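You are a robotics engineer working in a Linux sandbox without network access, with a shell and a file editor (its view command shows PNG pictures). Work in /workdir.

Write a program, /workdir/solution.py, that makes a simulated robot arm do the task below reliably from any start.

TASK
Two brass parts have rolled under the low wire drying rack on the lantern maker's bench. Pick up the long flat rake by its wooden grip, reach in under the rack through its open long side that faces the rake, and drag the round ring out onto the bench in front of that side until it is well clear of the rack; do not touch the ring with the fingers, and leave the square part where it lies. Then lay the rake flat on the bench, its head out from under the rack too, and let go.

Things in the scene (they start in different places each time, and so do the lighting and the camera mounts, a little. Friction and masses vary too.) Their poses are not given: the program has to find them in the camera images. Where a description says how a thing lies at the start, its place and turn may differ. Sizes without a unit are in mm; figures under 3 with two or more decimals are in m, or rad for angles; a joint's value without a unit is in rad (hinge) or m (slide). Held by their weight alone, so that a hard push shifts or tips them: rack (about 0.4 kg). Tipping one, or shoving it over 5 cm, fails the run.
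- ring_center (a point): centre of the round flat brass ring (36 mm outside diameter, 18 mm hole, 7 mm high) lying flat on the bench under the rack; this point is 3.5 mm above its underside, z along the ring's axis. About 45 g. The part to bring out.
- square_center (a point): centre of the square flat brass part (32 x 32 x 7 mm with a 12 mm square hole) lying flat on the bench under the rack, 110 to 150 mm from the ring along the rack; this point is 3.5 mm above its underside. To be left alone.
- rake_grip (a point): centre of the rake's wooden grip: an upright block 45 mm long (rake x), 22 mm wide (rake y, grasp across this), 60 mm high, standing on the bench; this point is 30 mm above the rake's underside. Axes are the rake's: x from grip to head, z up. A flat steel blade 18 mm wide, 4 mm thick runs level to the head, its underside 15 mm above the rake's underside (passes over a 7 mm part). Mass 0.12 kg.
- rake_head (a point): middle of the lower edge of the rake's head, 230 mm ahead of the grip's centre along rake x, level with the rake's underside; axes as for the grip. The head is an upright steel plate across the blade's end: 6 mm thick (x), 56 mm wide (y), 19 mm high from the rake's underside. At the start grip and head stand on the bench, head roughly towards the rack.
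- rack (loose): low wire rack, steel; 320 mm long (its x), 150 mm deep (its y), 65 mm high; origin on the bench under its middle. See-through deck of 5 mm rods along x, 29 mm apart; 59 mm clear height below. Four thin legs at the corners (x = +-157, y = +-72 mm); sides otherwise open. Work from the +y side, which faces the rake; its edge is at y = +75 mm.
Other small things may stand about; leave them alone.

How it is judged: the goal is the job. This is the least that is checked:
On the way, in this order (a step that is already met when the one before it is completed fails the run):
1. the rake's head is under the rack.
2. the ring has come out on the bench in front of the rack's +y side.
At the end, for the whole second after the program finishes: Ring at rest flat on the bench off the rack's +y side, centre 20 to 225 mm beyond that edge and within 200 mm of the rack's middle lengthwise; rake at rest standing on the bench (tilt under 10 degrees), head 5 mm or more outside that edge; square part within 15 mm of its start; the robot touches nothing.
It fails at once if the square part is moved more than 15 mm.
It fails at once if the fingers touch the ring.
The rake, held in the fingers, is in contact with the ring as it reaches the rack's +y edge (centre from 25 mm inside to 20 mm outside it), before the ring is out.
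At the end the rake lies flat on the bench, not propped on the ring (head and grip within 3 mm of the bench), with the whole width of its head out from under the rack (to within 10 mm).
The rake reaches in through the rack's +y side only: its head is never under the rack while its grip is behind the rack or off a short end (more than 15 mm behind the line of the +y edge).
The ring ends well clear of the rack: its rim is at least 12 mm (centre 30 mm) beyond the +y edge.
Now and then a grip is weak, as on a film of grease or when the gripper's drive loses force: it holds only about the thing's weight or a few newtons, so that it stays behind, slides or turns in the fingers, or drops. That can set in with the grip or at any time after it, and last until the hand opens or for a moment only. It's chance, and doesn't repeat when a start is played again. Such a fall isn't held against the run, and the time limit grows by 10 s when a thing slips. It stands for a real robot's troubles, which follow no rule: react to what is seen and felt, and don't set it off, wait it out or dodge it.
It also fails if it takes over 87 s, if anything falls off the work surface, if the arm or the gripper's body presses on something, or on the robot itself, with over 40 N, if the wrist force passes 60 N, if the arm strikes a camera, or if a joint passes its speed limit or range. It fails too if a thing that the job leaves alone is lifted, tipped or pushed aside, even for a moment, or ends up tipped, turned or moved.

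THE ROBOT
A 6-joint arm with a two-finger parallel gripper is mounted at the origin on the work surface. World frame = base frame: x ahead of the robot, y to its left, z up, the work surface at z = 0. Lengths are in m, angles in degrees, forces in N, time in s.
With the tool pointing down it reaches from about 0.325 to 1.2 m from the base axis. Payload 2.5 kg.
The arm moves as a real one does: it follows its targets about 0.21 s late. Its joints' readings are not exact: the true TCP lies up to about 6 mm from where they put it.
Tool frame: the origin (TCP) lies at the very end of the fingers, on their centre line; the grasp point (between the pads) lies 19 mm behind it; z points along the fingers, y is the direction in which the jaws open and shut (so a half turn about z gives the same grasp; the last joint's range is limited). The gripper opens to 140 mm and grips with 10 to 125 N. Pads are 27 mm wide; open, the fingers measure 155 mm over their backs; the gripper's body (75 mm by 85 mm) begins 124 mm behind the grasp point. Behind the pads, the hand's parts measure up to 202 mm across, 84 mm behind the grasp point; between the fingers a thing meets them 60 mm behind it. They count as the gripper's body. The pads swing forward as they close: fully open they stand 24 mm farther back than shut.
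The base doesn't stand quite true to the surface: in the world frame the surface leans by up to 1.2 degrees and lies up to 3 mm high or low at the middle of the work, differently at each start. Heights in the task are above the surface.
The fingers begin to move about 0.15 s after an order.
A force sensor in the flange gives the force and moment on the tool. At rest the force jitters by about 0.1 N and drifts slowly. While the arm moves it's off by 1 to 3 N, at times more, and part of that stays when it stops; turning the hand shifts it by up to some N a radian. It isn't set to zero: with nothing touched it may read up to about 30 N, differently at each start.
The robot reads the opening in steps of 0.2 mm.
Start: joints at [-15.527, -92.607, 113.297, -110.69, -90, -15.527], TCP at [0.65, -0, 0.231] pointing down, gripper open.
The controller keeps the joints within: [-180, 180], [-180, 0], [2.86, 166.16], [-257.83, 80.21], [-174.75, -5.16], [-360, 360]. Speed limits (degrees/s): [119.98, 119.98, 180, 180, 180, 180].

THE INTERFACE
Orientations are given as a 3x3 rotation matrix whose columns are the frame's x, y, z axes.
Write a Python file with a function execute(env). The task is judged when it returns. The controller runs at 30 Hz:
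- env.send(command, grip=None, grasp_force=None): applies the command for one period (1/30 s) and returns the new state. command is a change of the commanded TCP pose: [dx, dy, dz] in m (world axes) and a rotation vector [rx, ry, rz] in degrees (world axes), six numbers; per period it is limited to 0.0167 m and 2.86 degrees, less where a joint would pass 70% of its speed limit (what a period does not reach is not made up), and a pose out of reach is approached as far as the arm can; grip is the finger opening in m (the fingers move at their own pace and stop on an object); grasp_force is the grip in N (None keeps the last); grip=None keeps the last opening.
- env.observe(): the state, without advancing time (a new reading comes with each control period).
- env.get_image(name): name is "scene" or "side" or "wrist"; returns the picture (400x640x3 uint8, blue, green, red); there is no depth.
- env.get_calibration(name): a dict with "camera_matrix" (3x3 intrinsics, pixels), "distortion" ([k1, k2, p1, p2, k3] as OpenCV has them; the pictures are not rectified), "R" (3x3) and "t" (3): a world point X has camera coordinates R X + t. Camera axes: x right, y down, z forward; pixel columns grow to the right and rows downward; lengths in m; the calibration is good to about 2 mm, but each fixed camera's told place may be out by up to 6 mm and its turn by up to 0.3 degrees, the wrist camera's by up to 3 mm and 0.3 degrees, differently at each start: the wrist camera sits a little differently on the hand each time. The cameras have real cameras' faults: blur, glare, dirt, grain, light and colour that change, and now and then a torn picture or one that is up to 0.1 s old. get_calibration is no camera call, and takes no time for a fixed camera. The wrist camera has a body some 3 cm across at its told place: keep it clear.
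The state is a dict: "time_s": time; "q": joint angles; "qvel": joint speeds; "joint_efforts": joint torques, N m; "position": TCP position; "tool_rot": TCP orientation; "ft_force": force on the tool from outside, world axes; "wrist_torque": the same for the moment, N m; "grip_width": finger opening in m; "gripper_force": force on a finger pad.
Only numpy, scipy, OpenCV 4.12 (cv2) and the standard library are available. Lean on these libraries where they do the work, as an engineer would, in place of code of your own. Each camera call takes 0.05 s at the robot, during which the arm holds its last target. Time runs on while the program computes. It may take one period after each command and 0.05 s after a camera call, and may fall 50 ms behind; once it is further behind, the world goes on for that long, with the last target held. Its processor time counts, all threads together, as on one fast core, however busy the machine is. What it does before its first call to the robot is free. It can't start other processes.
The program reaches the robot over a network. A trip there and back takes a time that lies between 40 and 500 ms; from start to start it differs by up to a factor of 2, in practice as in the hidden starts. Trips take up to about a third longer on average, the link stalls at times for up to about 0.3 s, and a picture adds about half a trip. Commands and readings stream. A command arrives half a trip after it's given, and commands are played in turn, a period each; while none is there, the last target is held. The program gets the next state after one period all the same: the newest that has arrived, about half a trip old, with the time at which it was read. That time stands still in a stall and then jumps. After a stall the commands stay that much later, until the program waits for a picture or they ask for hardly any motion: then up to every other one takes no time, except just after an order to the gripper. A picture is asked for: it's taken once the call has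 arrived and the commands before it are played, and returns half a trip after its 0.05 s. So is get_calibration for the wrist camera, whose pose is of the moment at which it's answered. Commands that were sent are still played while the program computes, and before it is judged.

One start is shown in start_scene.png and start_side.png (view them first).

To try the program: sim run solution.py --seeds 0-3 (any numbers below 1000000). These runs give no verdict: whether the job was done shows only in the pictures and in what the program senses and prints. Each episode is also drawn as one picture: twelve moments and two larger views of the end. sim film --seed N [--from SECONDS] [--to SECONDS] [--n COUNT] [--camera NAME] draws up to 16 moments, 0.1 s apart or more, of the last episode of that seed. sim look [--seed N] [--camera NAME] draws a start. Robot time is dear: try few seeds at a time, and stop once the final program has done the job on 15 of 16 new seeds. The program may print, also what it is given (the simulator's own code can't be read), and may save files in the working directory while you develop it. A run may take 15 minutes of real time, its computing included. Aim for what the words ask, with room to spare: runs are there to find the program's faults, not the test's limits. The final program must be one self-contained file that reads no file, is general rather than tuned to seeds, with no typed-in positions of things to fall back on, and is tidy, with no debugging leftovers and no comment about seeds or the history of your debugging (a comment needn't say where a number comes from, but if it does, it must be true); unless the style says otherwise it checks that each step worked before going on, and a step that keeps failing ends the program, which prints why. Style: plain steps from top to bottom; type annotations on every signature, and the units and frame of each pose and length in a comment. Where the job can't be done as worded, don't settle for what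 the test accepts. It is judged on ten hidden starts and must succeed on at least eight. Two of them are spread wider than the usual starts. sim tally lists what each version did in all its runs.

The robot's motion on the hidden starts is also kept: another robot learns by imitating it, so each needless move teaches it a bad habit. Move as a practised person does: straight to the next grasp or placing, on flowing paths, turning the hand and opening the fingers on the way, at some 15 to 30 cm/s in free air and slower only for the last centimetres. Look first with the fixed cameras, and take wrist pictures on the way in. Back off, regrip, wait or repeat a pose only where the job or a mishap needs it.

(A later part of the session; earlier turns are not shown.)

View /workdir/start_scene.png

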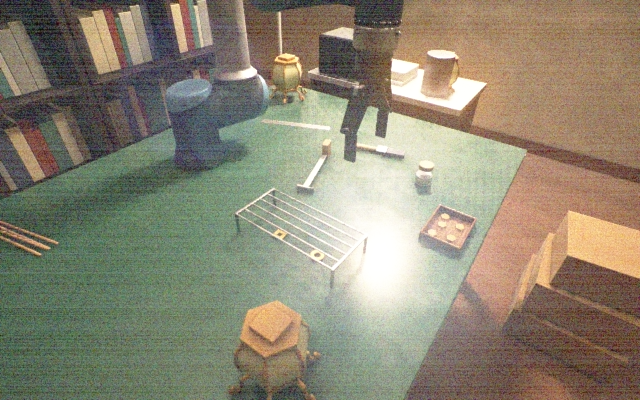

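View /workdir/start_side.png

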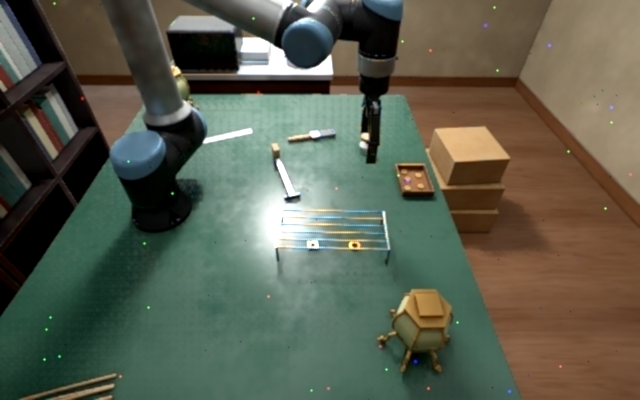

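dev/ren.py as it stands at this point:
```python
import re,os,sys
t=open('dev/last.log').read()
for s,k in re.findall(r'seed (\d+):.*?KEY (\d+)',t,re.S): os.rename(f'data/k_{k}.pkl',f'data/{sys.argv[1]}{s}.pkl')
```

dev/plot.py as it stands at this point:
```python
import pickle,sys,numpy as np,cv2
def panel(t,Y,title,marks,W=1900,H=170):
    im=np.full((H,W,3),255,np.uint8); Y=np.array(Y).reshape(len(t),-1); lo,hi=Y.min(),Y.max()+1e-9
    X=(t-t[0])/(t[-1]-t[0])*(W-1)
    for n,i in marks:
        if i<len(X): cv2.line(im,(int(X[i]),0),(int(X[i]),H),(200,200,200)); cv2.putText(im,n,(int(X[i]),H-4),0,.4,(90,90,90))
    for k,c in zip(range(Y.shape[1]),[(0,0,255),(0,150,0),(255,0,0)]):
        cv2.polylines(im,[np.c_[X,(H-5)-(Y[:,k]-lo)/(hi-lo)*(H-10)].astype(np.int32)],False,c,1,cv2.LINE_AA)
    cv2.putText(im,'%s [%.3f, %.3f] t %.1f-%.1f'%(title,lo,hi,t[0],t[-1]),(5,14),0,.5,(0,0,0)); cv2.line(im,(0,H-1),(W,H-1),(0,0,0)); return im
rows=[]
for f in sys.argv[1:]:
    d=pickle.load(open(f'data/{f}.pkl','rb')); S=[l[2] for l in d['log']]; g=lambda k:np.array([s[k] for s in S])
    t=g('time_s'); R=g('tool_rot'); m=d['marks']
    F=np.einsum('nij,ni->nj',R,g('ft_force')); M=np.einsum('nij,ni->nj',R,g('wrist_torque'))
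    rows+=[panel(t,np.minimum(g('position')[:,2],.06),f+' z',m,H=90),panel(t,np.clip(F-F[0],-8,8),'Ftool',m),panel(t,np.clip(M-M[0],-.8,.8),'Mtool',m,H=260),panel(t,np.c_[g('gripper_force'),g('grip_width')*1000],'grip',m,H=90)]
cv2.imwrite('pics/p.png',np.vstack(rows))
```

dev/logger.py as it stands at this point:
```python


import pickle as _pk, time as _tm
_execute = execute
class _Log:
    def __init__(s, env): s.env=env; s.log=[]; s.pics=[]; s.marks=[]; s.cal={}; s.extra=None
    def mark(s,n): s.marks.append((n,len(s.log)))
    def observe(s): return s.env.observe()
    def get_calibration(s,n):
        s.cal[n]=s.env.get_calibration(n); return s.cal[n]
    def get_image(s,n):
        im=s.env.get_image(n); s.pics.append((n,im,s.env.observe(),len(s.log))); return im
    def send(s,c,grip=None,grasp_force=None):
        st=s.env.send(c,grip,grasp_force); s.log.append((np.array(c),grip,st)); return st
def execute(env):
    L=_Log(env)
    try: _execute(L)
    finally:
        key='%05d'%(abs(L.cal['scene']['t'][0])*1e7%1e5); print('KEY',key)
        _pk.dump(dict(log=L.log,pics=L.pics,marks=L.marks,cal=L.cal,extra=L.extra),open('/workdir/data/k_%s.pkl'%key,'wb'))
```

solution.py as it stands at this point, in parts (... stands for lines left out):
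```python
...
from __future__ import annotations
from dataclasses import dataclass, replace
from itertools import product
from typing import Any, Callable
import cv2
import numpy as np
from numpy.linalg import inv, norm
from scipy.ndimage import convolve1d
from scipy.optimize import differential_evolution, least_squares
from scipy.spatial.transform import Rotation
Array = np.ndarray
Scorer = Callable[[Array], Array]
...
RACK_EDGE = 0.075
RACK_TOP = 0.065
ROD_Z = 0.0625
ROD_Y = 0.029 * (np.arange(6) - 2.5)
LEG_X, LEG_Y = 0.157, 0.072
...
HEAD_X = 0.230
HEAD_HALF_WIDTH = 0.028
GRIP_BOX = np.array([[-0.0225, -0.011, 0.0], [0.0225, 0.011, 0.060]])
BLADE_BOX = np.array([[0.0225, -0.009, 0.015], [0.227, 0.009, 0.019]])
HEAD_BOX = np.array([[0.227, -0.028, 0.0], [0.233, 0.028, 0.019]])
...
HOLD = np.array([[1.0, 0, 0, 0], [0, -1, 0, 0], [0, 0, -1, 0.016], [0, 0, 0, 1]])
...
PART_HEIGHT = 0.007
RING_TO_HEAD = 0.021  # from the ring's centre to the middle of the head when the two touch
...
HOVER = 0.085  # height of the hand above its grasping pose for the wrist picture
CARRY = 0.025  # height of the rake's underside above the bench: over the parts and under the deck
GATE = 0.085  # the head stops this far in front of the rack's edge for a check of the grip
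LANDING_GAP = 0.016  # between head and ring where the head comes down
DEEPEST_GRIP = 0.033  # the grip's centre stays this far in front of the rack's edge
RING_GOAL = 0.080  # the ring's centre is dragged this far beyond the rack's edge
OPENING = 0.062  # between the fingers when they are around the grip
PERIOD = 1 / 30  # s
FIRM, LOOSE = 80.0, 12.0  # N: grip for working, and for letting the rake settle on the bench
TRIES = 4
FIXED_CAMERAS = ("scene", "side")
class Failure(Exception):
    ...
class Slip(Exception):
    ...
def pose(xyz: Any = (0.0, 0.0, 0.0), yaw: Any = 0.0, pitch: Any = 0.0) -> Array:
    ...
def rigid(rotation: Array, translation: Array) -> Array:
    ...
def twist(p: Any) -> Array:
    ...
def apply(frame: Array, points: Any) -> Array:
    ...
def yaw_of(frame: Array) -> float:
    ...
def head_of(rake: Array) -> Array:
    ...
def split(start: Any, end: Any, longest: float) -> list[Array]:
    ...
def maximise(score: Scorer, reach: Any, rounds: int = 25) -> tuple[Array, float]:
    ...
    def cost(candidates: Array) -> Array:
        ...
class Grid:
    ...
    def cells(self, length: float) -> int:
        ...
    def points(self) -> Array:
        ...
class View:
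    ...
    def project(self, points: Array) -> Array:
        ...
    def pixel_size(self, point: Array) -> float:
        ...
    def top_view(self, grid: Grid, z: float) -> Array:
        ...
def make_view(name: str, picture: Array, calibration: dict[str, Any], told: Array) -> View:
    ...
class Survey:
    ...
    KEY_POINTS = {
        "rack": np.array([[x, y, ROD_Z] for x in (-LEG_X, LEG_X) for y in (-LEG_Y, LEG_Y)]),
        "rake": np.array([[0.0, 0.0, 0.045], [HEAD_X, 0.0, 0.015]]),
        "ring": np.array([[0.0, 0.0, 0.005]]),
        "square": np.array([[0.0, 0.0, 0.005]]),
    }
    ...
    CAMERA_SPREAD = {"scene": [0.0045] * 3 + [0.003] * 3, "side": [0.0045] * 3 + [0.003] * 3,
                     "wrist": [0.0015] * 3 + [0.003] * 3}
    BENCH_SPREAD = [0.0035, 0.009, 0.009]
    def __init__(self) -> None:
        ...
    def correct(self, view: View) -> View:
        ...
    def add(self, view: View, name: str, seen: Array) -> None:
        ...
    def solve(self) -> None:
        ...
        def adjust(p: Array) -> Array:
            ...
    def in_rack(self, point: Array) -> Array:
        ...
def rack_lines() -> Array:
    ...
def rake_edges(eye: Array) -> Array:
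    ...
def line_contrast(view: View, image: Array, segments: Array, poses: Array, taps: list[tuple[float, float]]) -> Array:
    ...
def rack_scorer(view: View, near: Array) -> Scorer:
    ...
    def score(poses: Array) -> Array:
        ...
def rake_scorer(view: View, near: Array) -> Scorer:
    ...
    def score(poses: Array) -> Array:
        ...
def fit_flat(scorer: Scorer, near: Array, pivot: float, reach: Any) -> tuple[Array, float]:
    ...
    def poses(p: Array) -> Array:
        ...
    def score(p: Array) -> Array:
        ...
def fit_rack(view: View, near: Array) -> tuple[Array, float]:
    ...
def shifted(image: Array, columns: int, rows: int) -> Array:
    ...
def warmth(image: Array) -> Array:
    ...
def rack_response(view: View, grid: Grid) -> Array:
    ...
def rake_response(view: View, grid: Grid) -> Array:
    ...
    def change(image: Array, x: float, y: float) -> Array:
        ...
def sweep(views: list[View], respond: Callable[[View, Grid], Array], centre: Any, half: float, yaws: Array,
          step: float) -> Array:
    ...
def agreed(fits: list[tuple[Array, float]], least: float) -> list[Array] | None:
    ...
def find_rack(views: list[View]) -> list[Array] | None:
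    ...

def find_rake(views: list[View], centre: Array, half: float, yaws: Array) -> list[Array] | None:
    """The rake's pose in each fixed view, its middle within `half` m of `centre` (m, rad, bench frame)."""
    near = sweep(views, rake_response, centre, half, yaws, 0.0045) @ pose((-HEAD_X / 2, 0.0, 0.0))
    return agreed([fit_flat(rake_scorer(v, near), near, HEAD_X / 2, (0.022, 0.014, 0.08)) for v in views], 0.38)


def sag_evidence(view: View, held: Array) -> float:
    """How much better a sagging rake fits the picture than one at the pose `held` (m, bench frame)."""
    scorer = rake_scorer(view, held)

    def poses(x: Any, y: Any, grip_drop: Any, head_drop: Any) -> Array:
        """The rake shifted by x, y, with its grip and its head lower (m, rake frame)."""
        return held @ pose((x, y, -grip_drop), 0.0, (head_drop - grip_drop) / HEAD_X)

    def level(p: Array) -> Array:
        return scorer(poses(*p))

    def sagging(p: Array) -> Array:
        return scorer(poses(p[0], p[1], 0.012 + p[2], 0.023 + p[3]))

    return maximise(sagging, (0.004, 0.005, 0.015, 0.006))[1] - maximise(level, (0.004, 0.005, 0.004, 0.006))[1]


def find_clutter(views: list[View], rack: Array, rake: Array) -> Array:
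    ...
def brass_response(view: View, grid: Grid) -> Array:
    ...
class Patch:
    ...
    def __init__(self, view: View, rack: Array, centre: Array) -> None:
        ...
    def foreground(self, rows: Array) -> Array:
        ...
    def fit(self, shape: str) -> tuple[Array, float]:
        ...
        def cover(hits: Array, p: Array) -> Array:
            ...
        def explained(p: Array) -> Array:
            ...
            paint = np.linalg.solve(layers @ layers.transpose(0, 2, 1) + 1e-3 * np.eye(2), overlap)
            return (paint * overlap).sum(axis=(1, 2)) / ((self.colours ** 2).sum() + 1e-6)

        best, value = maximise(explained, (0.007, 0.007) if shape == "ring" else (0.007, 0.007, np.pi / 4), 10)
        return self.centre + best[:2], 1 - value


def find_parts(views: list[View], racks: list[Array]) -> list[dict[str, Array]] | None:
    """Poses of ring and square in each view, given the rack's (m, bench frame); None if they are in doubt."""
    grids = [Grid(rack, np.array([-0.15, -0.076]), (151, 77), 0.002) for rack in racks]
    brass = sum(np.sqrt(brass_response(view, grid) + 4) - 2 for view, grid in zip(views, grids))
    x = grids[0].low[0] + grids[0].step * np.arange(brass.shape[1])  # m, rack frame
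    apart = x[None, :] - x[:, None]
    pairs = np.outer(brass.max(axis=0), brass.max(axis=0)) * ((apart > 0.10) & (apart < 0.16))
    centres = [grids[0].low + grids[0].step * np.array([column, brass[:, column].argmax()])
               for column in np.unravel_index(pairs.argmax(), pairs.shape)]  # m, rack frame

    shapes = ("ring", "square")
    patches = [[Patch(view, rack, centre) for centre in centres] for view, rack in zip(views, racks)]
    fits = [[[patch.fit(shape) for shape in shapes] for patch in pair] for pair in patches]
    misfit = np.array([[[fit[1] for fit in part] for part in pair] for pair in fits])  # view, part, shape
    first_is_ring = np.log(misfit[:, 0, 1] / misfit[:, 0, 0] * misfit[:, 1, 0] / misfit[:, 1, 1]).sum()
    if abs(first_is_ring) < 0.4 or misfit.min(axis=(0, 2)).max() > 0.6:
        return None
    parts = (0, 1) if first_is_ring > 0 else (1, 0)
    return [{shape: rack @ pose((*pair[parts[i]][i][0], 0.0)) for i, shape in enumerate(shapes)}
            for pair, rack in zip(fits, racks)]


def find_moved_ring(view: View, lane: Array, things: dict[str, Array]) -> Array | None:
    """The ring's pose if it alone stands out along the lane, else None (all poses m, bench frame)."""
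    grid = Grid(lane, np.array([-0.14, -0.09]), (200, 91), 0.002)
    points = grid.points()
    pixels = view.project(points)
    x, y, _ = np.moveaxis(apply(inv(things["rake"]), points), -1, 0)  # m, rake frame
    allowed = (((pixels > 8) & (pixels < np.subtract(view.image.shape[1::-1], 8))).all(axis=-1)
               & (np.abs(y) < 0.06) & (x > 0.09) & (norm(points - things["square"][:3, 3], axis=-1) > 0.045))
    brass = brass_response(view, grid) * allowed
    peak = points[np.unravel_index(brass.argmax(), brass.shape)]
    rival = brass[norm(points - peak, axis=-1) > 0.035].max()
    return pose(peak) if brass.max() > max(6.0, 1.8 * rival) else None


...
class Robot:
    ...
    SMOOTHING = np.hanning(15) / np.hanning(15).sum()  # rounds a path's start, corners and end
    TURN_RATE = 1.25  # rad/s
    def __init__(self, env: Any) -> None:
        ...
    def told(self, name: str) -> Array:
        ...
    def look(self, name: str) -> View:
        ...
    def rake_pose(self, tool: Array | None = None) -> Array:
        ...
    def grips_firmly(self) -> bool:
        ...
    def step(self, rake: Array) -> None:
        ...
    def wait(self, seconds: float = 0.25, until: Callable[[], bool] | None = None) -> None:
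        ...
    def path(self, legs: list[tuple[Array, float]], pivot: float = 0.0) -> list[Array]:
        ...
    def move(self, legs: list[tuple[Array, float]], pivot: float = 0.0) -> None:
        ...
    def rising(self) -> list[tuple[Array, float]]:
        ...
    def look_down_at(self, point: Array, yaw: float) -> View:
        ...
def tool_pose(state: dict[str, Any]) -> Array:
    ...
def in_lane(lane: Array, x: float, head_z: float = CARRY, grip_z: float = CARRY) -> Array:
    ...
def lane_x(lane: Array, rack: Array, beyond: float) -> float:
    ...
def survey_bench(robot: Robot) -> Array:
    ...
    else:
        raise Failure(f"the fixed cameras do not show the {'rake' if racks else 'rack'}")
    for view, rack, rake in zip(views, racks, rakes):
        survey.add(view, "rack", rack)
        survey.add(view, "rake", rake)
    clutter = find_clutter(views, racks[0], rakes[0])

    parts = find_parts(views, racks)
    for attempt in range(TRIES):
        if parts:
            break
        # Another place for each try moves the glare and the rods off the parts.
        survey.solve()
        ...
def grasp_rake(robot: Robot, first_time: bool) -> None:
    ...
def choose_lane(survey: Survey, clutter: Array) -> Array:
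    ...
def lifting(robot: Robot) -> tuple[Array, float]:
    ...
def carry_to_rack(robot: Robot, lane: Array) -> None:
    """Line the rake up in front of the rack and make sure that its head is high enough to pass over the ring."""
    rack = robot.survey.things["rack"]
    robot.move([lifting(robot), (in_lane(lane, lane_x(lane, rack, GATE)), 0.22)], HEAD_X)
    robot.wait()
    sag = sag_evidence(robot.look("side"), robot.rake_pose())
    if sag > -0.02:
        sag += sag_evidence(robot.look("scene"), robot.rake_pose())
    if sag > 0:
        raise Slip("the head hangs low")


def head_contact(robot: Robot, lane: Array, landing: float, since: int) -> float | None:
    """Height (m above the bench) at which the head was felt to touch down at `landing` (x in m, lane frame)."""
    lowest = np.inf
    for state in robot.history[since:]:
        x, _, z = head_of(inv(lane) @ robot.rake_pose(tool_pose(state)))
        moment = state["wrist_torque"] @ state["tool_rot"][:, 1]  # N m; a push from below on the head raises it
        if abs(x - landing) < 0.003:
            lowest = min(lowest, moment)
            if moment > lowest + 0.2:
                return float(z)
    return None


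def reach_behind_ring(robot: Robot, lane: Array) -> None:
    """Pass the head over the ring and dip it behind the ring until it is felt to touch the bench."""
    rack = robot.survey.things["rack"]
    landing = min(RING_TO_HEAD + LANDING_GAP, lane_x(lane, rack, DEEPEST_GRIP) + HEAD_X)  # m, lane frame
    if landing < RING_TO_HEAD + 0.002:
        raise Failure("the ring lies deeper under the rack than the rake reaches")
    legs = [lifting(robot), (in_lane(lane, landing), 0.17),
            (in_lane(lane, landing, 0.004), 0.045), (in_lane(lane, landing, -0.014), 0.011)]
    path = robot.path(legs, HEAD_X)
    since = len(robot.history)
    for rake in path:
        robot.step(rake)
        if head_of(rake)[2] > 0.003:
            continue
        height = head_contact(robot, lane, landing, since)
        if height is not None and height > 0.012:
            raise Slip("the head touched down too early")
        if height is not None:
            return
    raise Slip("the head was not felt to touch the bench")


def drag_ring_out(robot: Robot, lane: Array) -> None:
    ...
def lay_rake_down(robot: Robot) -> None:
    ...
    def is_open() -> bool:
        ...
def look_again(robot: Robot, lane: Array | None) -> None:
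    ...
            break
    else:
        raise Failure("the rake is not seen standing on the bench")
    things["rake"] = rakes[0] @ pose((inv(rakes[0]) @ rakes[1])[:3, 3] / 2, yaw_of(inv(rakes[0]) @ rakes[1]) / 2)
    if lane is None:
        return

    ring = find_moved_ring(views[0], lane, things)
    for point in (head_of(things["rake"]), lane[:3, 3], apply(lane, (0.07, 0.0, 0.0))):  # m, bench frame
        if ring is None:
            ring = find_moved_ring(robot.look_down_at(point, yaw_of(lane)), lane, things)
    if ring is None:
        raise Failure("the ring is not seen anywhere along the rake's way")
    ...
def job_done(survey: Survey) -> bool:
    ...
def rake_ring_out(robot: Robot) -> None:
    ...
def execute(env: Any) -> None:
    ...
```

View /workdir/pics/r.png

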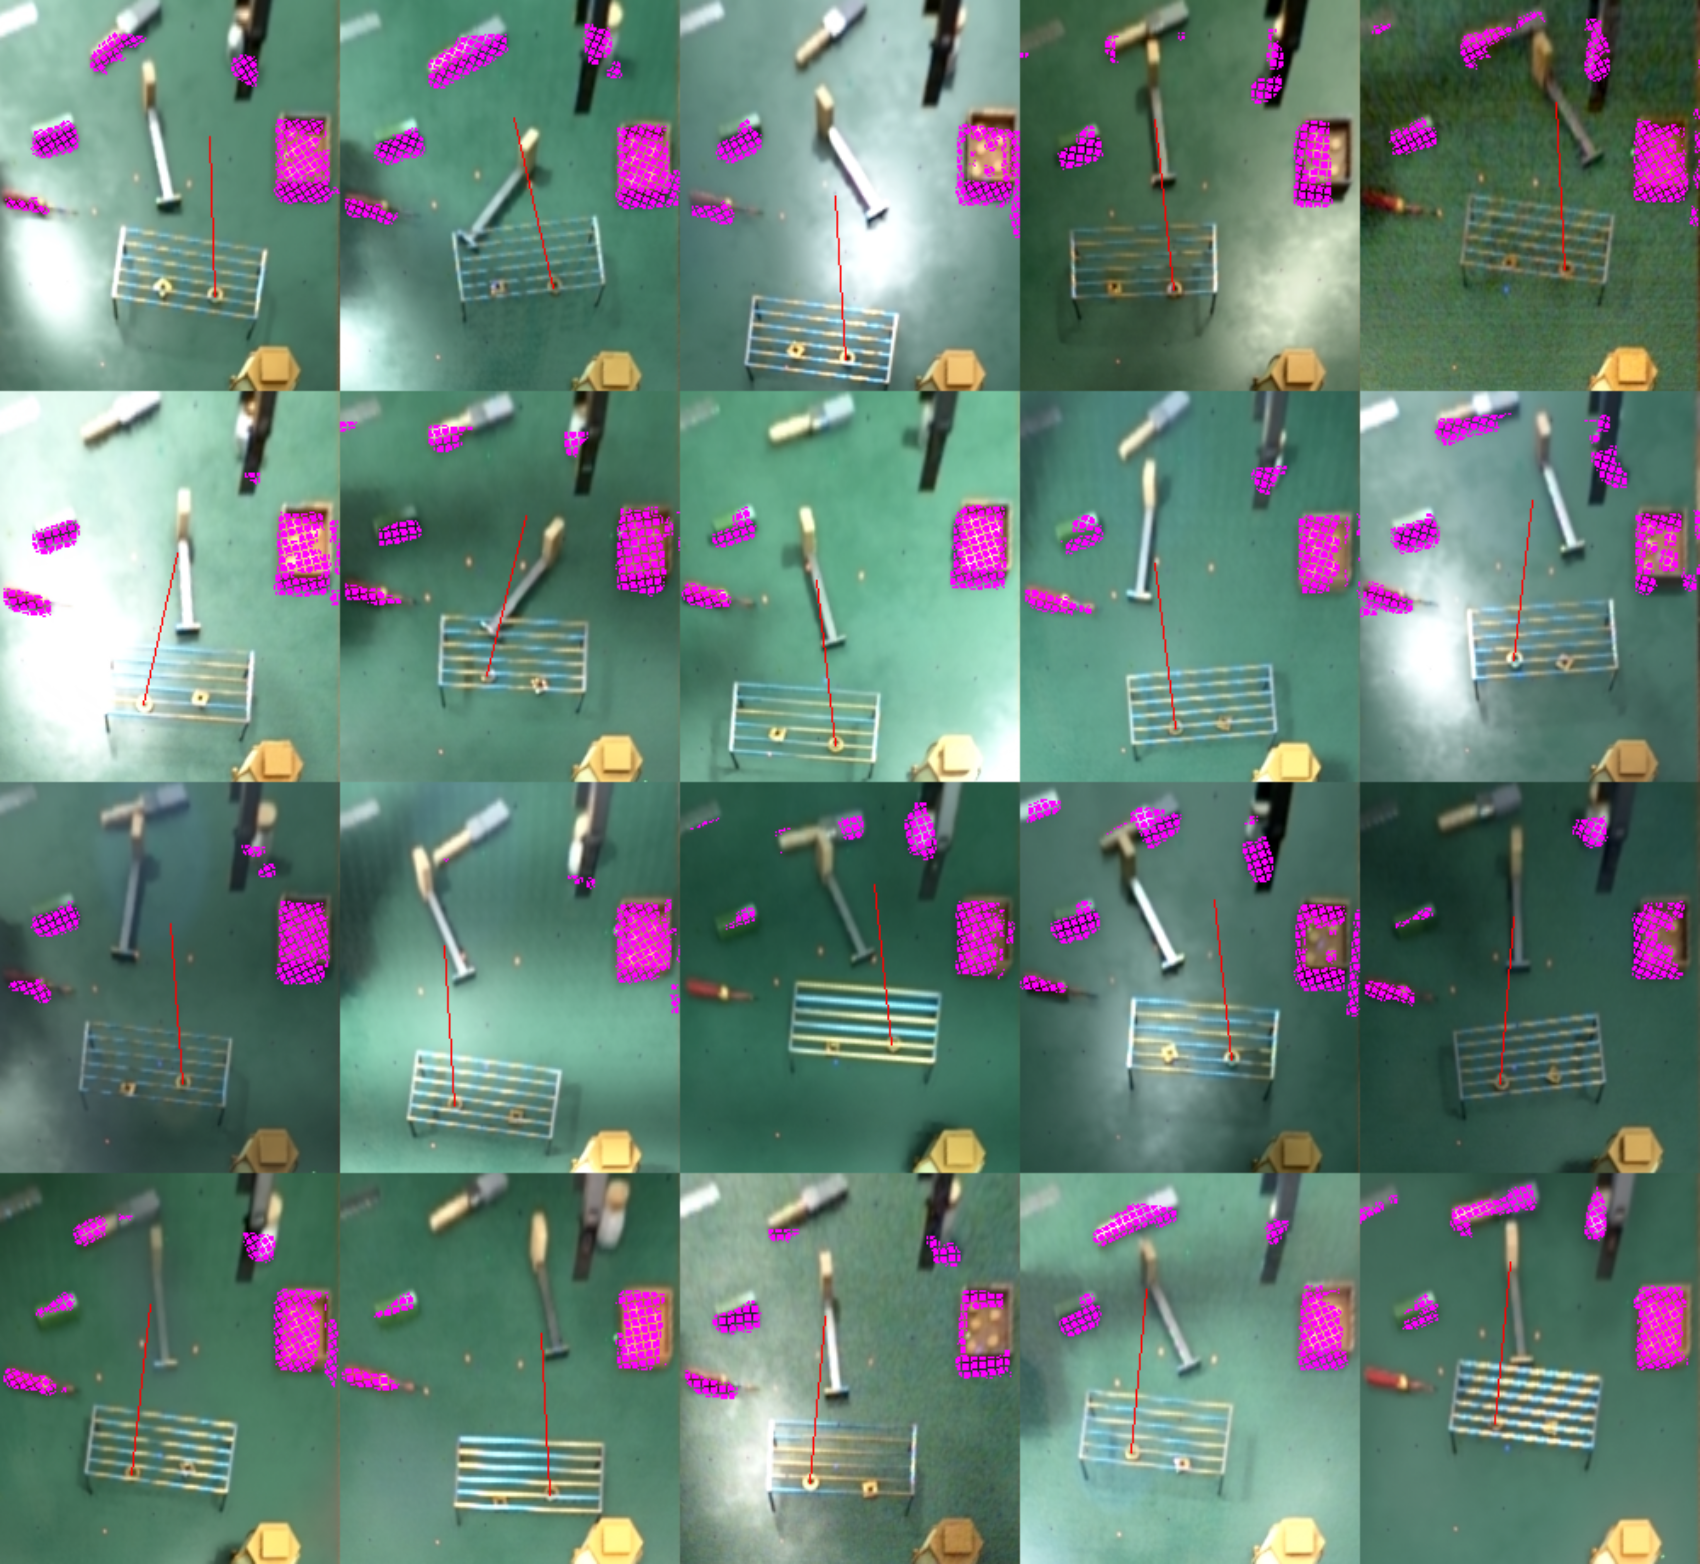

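```bash
cd /workdir; cat > dev/logger.py <<'E'


import pickle as _pk
_execute = execute
_L = None
class _Log:
    def __init__(s, env): s.env=env; s.log=[]; s.pics=[]; s.marks=[]; s.cal={}; s.extra={}; s.views=[]
    def mark(s,n): s.marks.append((n,len(s.log)))
    def observe(s): return s.env.observe()
    def get_calibration(s,n):
        s.cal[n]=s.env.get_calibration(n); return s.cal[n]
    def get_image(s,n):
        im=s.env.get_image(n); s.pics.append((n,im,s.env.observe(),len(s.log))); return im
    def send(s,c,grip=None,grasp_force=None):
        st=_inject(s,c,grip,grasp_force); s.log.append((np.array(c),grip,st)); return st
def _inject(s,c,g,f): return s.env.send(c,g,f)
def _wrap(n):
    f=globals()[n]
    def w(*a,**k):
        _L.mark(n[:5])
        if isinstance(a[0],Robot): _L.robot=a[0]
        return f(*a,**k)
    globals()[n]=w
for _n in 'survey_bench grasp_rake carry_to_rack reach_behind_ring drag_ring_out lay_rake_down look_again'.split(): _wrap(_n)
def _show(n,fmt):
    f=globals()[n]
    def w(*a,**k):
        r=f(*a,**k); t=fmt(r,a)
        if t: _L.notes.append(t)
        return r
    globals()[n]=w
_show('sag_evidence',lambda r,a:'sag(%s) %.3f'%(a[0].name,r))
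_show('head_contact',lambda r,a:r is not None and 'contact %.1f cmd %.1f'%(r*1000,head_of(a[0].rake_pose())[2]*1000))
_show('find_moved_ring',lambda r,a:'ring(%s) %s'%(a[0].name,None if r is None else (apply(inv(a[2]['rake']),r[:3,3])[:2]*1000).round()))
_show('fit_flat',lambda r,a:a[2]==0.03 and 'wristfit %.2f %s'%(r[1],((inv(a[1])@r[0])[:2,3]*1000).round()))
_show('agreed',lambda r,a:'%s(%.2f %.2f)'%('ok' if r else 'BAD',a[0][0][1],a[0][1][1]))
_show('find_parts',lambda r,a:r is None and 'PARTS DOUBT')
def execute(env):
    global _L
    L=_L=_Log(env); L.notes=[]
    try: _execute(L)
    finally:
        key='%05d'%(abs(L.cal['scene']['t'][0])*1e7%1e5); print(' | '.join(L.notes)); print('KEY',key)
        S=L.robot.survey
        _pk.dump(dict(log=L.log,pics=L.pics,marks=L.marks,cal=L.cal,extra=dict(things=S.things,bench=S.bench,errors=S.errors)),open('/workdir/data/k_%s.pkl'%key,'wb'))
E
cat > dev/go.sh <<'E'
# usage: go.sh seeds prefix [extra file]
cd /workdir; cat solution.py dev/logger.py $3 > dev/run.py; sim run dev/run.py --seeds $1 --film > dev/last.log; python3 dev/ren.py $2; grep -v 'KEY\|printed:' dev/last.log | sed 's/peaks (.*limit)://'
E
bash dev/go.sh 0-3 a; python3 dev/plot.py a0 a1 a2
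```

View /workdir/pics/p.png

```text
seed 0: ran (20.92 s, 0.72 s of it while the program computed)
   {'wrist_N': 9.87, 'joint_speed': 0.49}
    Done: the ring lies 74 mm in front of the rack.
    ok(0.45 0.71) | ok(0.55 0.66) | wristfit 0.51 [-0. -5.] | sag(side) -0.073 | contact 0.6 cmd -6.2 | ok(0.54 0.63) | ring(scene) None | ring(wrist) [214.  -2.]
seed 1: ran (42.73 s, 0.88 s of it while the program computed)
   {'wrist_N': 57.61, 'joint_speed': 0.43}
    Slip at 6.9 s: the pads press with 34 N at 21 mm.
    Slip at 28.4 s: the pads press with 24 N at 21 mm.
    Done: the ring lies 81 mm in front of the rack.
    ok(0.62 0.58) | ok(0.58 0.60) | wristfit 0.72 [-4. -8.] | ok(0.59 0.59) | wristfit 0.69 [ 1. -1.] | contact -0.1 cmd -6.0 | ok(0.59 0.61) | ring(scene) None | ring(wrist) None | ring(wrist) [251. -58.] | wristfit 0.72 [-9. -0.] | ok(0.61 0.60) | wristfit 0.65 [ 1. -1.] | sag(side) -0.079 | contact -2.0 cmd -8.0 | ok(0.58 0.60) | ring(scene) [204.  43.]
seed 2: ran (51.14 s, 0.91 s of it while the program computed)
   {'wrist_N': 49.49, 'joint_speed': 0.41}
    Slip at 7.6 s: the pads press with 32 N at 21 mm.
    Stopped: the ring lies deeper under the rack than the rake reaches.
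    ok(0.61 0.87) | ok(0.67 0.57) | wristfit 0.69 [ -9. -12.] | ok(0.62 0.61) | wristfit 0.56 [-3.  2.] | sag(side) -0.068 | contact -1.0 cmd -8.1 | ok(0.59 0.59) | ring(scene) [427.  60.] | wristfit 0.59 [-4.  2.] | sag(side) -0.024 | contact -0.3 cmd -7.4 | ok(0.62 0.52) | ring(scene) None | ring(wrist) None | ring(wrist) [492.  60.] | wristfit 0.58 [-1.  3.] | sag(side) -0.025
seed 3: ran (36.5 s, 0.76 s of it while the program computed)
   {'wrist_N': 13.76, 'joint_speed': 0.46}
    Done: the ring lies 82 mm in front of the rack.
    ok(0.51 0.47) | ok(0.56 0.60) | wristfit 0.76 [-13. -10.] | sag(side) -0.080 | contact -1.9 cmd -8.5 | ok(0.61 0.56) | ring(scene) None | ring(wrist) None | ring(wrist) [261. -60.] | wristfit 0.74 [0. 0.] | sag(side) -0.046 | contact -0.5 cmd -7.2 | ok(0.62 0.58) | ring(scene) [198.  50.]
seed 0 drawn, picture: /workdir/pics/film_29_0.png
seed 1 drawn, picture: /workdir/pics/film_29_1.png
seed 2 drawn, picture: /workdir/pics/film_29_2.png
seed 3 drawn, picture: /workdir/pics/film_29_3.png
4 run
```

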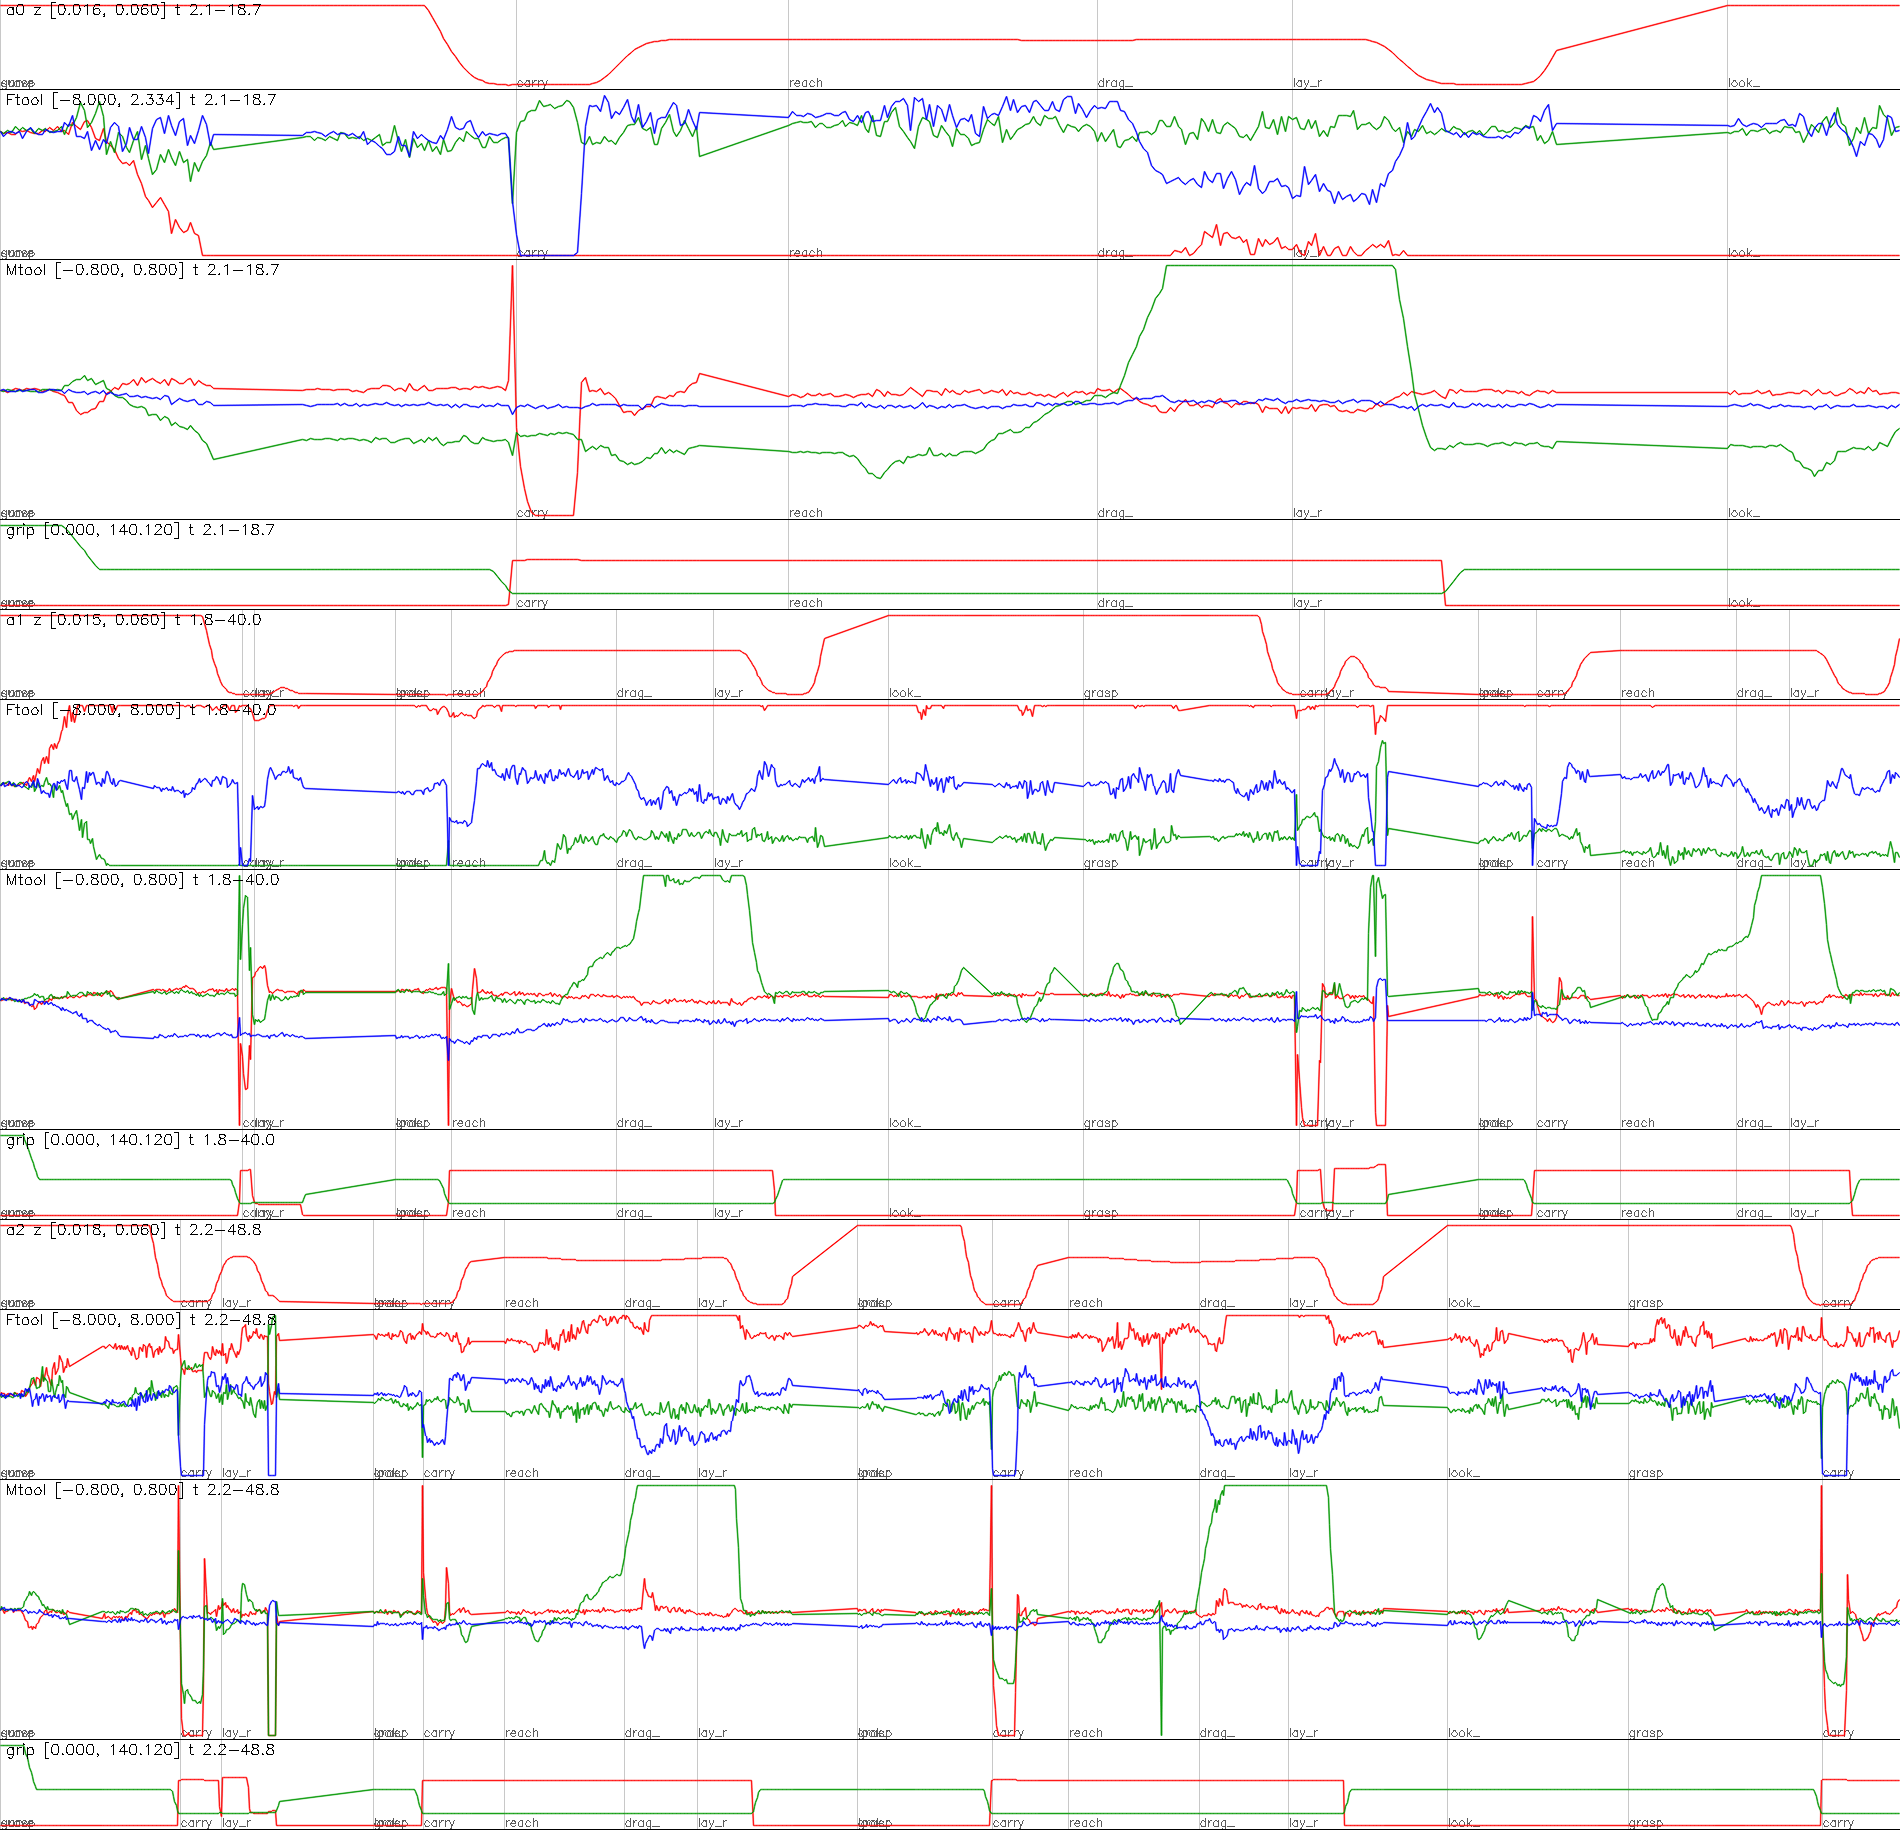

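```bash
cd /workdir; cat > dev/ld.py <<'E'
import sys,time,pickle; sys.path.insert(0,'.')
from solution import *
cv2.setNumThreads(1)
np.set_printoptions(precision=2,suppress=True,linewidth=200)
def load(f):
    d=pickle.load(open(f'data/{f}.pkl','rb')); S=Survey(); S.bench=d['extra']['bench']; S.errors=d['extra']['errors']; S.things=dict(d['extra']['things'])
    told=lambda n:rigid(d['cal'][n]['R'],d['cal'][n]['t'])
    he=told('wrist')@tool_pose(d['pics'][0][2])
    V=[S.correct(make_view(n,im,d['cal'][n],he@inv(tool_pose(st)) if n=='wrist' else told(n))) for n,im,st,_ in d['pics']]
    return d,S,V
def after_drag(d,S,V):
    "yield (lane-like frame at laid head, views) for each look that follows a drag"
    m=d['marks']
    for i,(n,k) in enumerate(m):
        if n=='look_' and m[i-2][0]=='drag_':
            end=m[i+1][1] if i+1<len(m) else 1e9
            rake=inv(S.bench)@tool_pose(d['log'][k-20][2])@inv(HOLD); rake=pose((*rake[:2,3],0),yaw_of(rake))
            yield rake,[v for v,p in zip(V,d['pics']) if k<=p[3]<=end]
E
cat > dev/t5.py <<'E'
from ld import *
rows=[]
for f in sys.argv[1:]:
    d,S,V=load(f)
    for rake,vs in after_drag(d,S,V):
        g=Grid(rake,np.array([.08,-.09]),(220,91),.002); row=[]
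        for v in vs[:4]:
            b=brass_response(v,g); row.append(np.vstack([np.clip(v.top_view(g,.005),0,255).astype(np.uint8),cv2.cvtColor(np.clip(b*6,0,255).astype(np.uint8),cv2.COLOR_GRAY2BGR)]))
        rows.append(np.hstack(row+[row[0]*0]*(4-len(row))))
cv2.imwrite('pics/r.png',cv2.resize(np.vstack(rows),None,fx=1.6,fy=1.6))
E
python3 dev/t5.py a0 a1 a2 a3
```

View /workdir/pics/r.png

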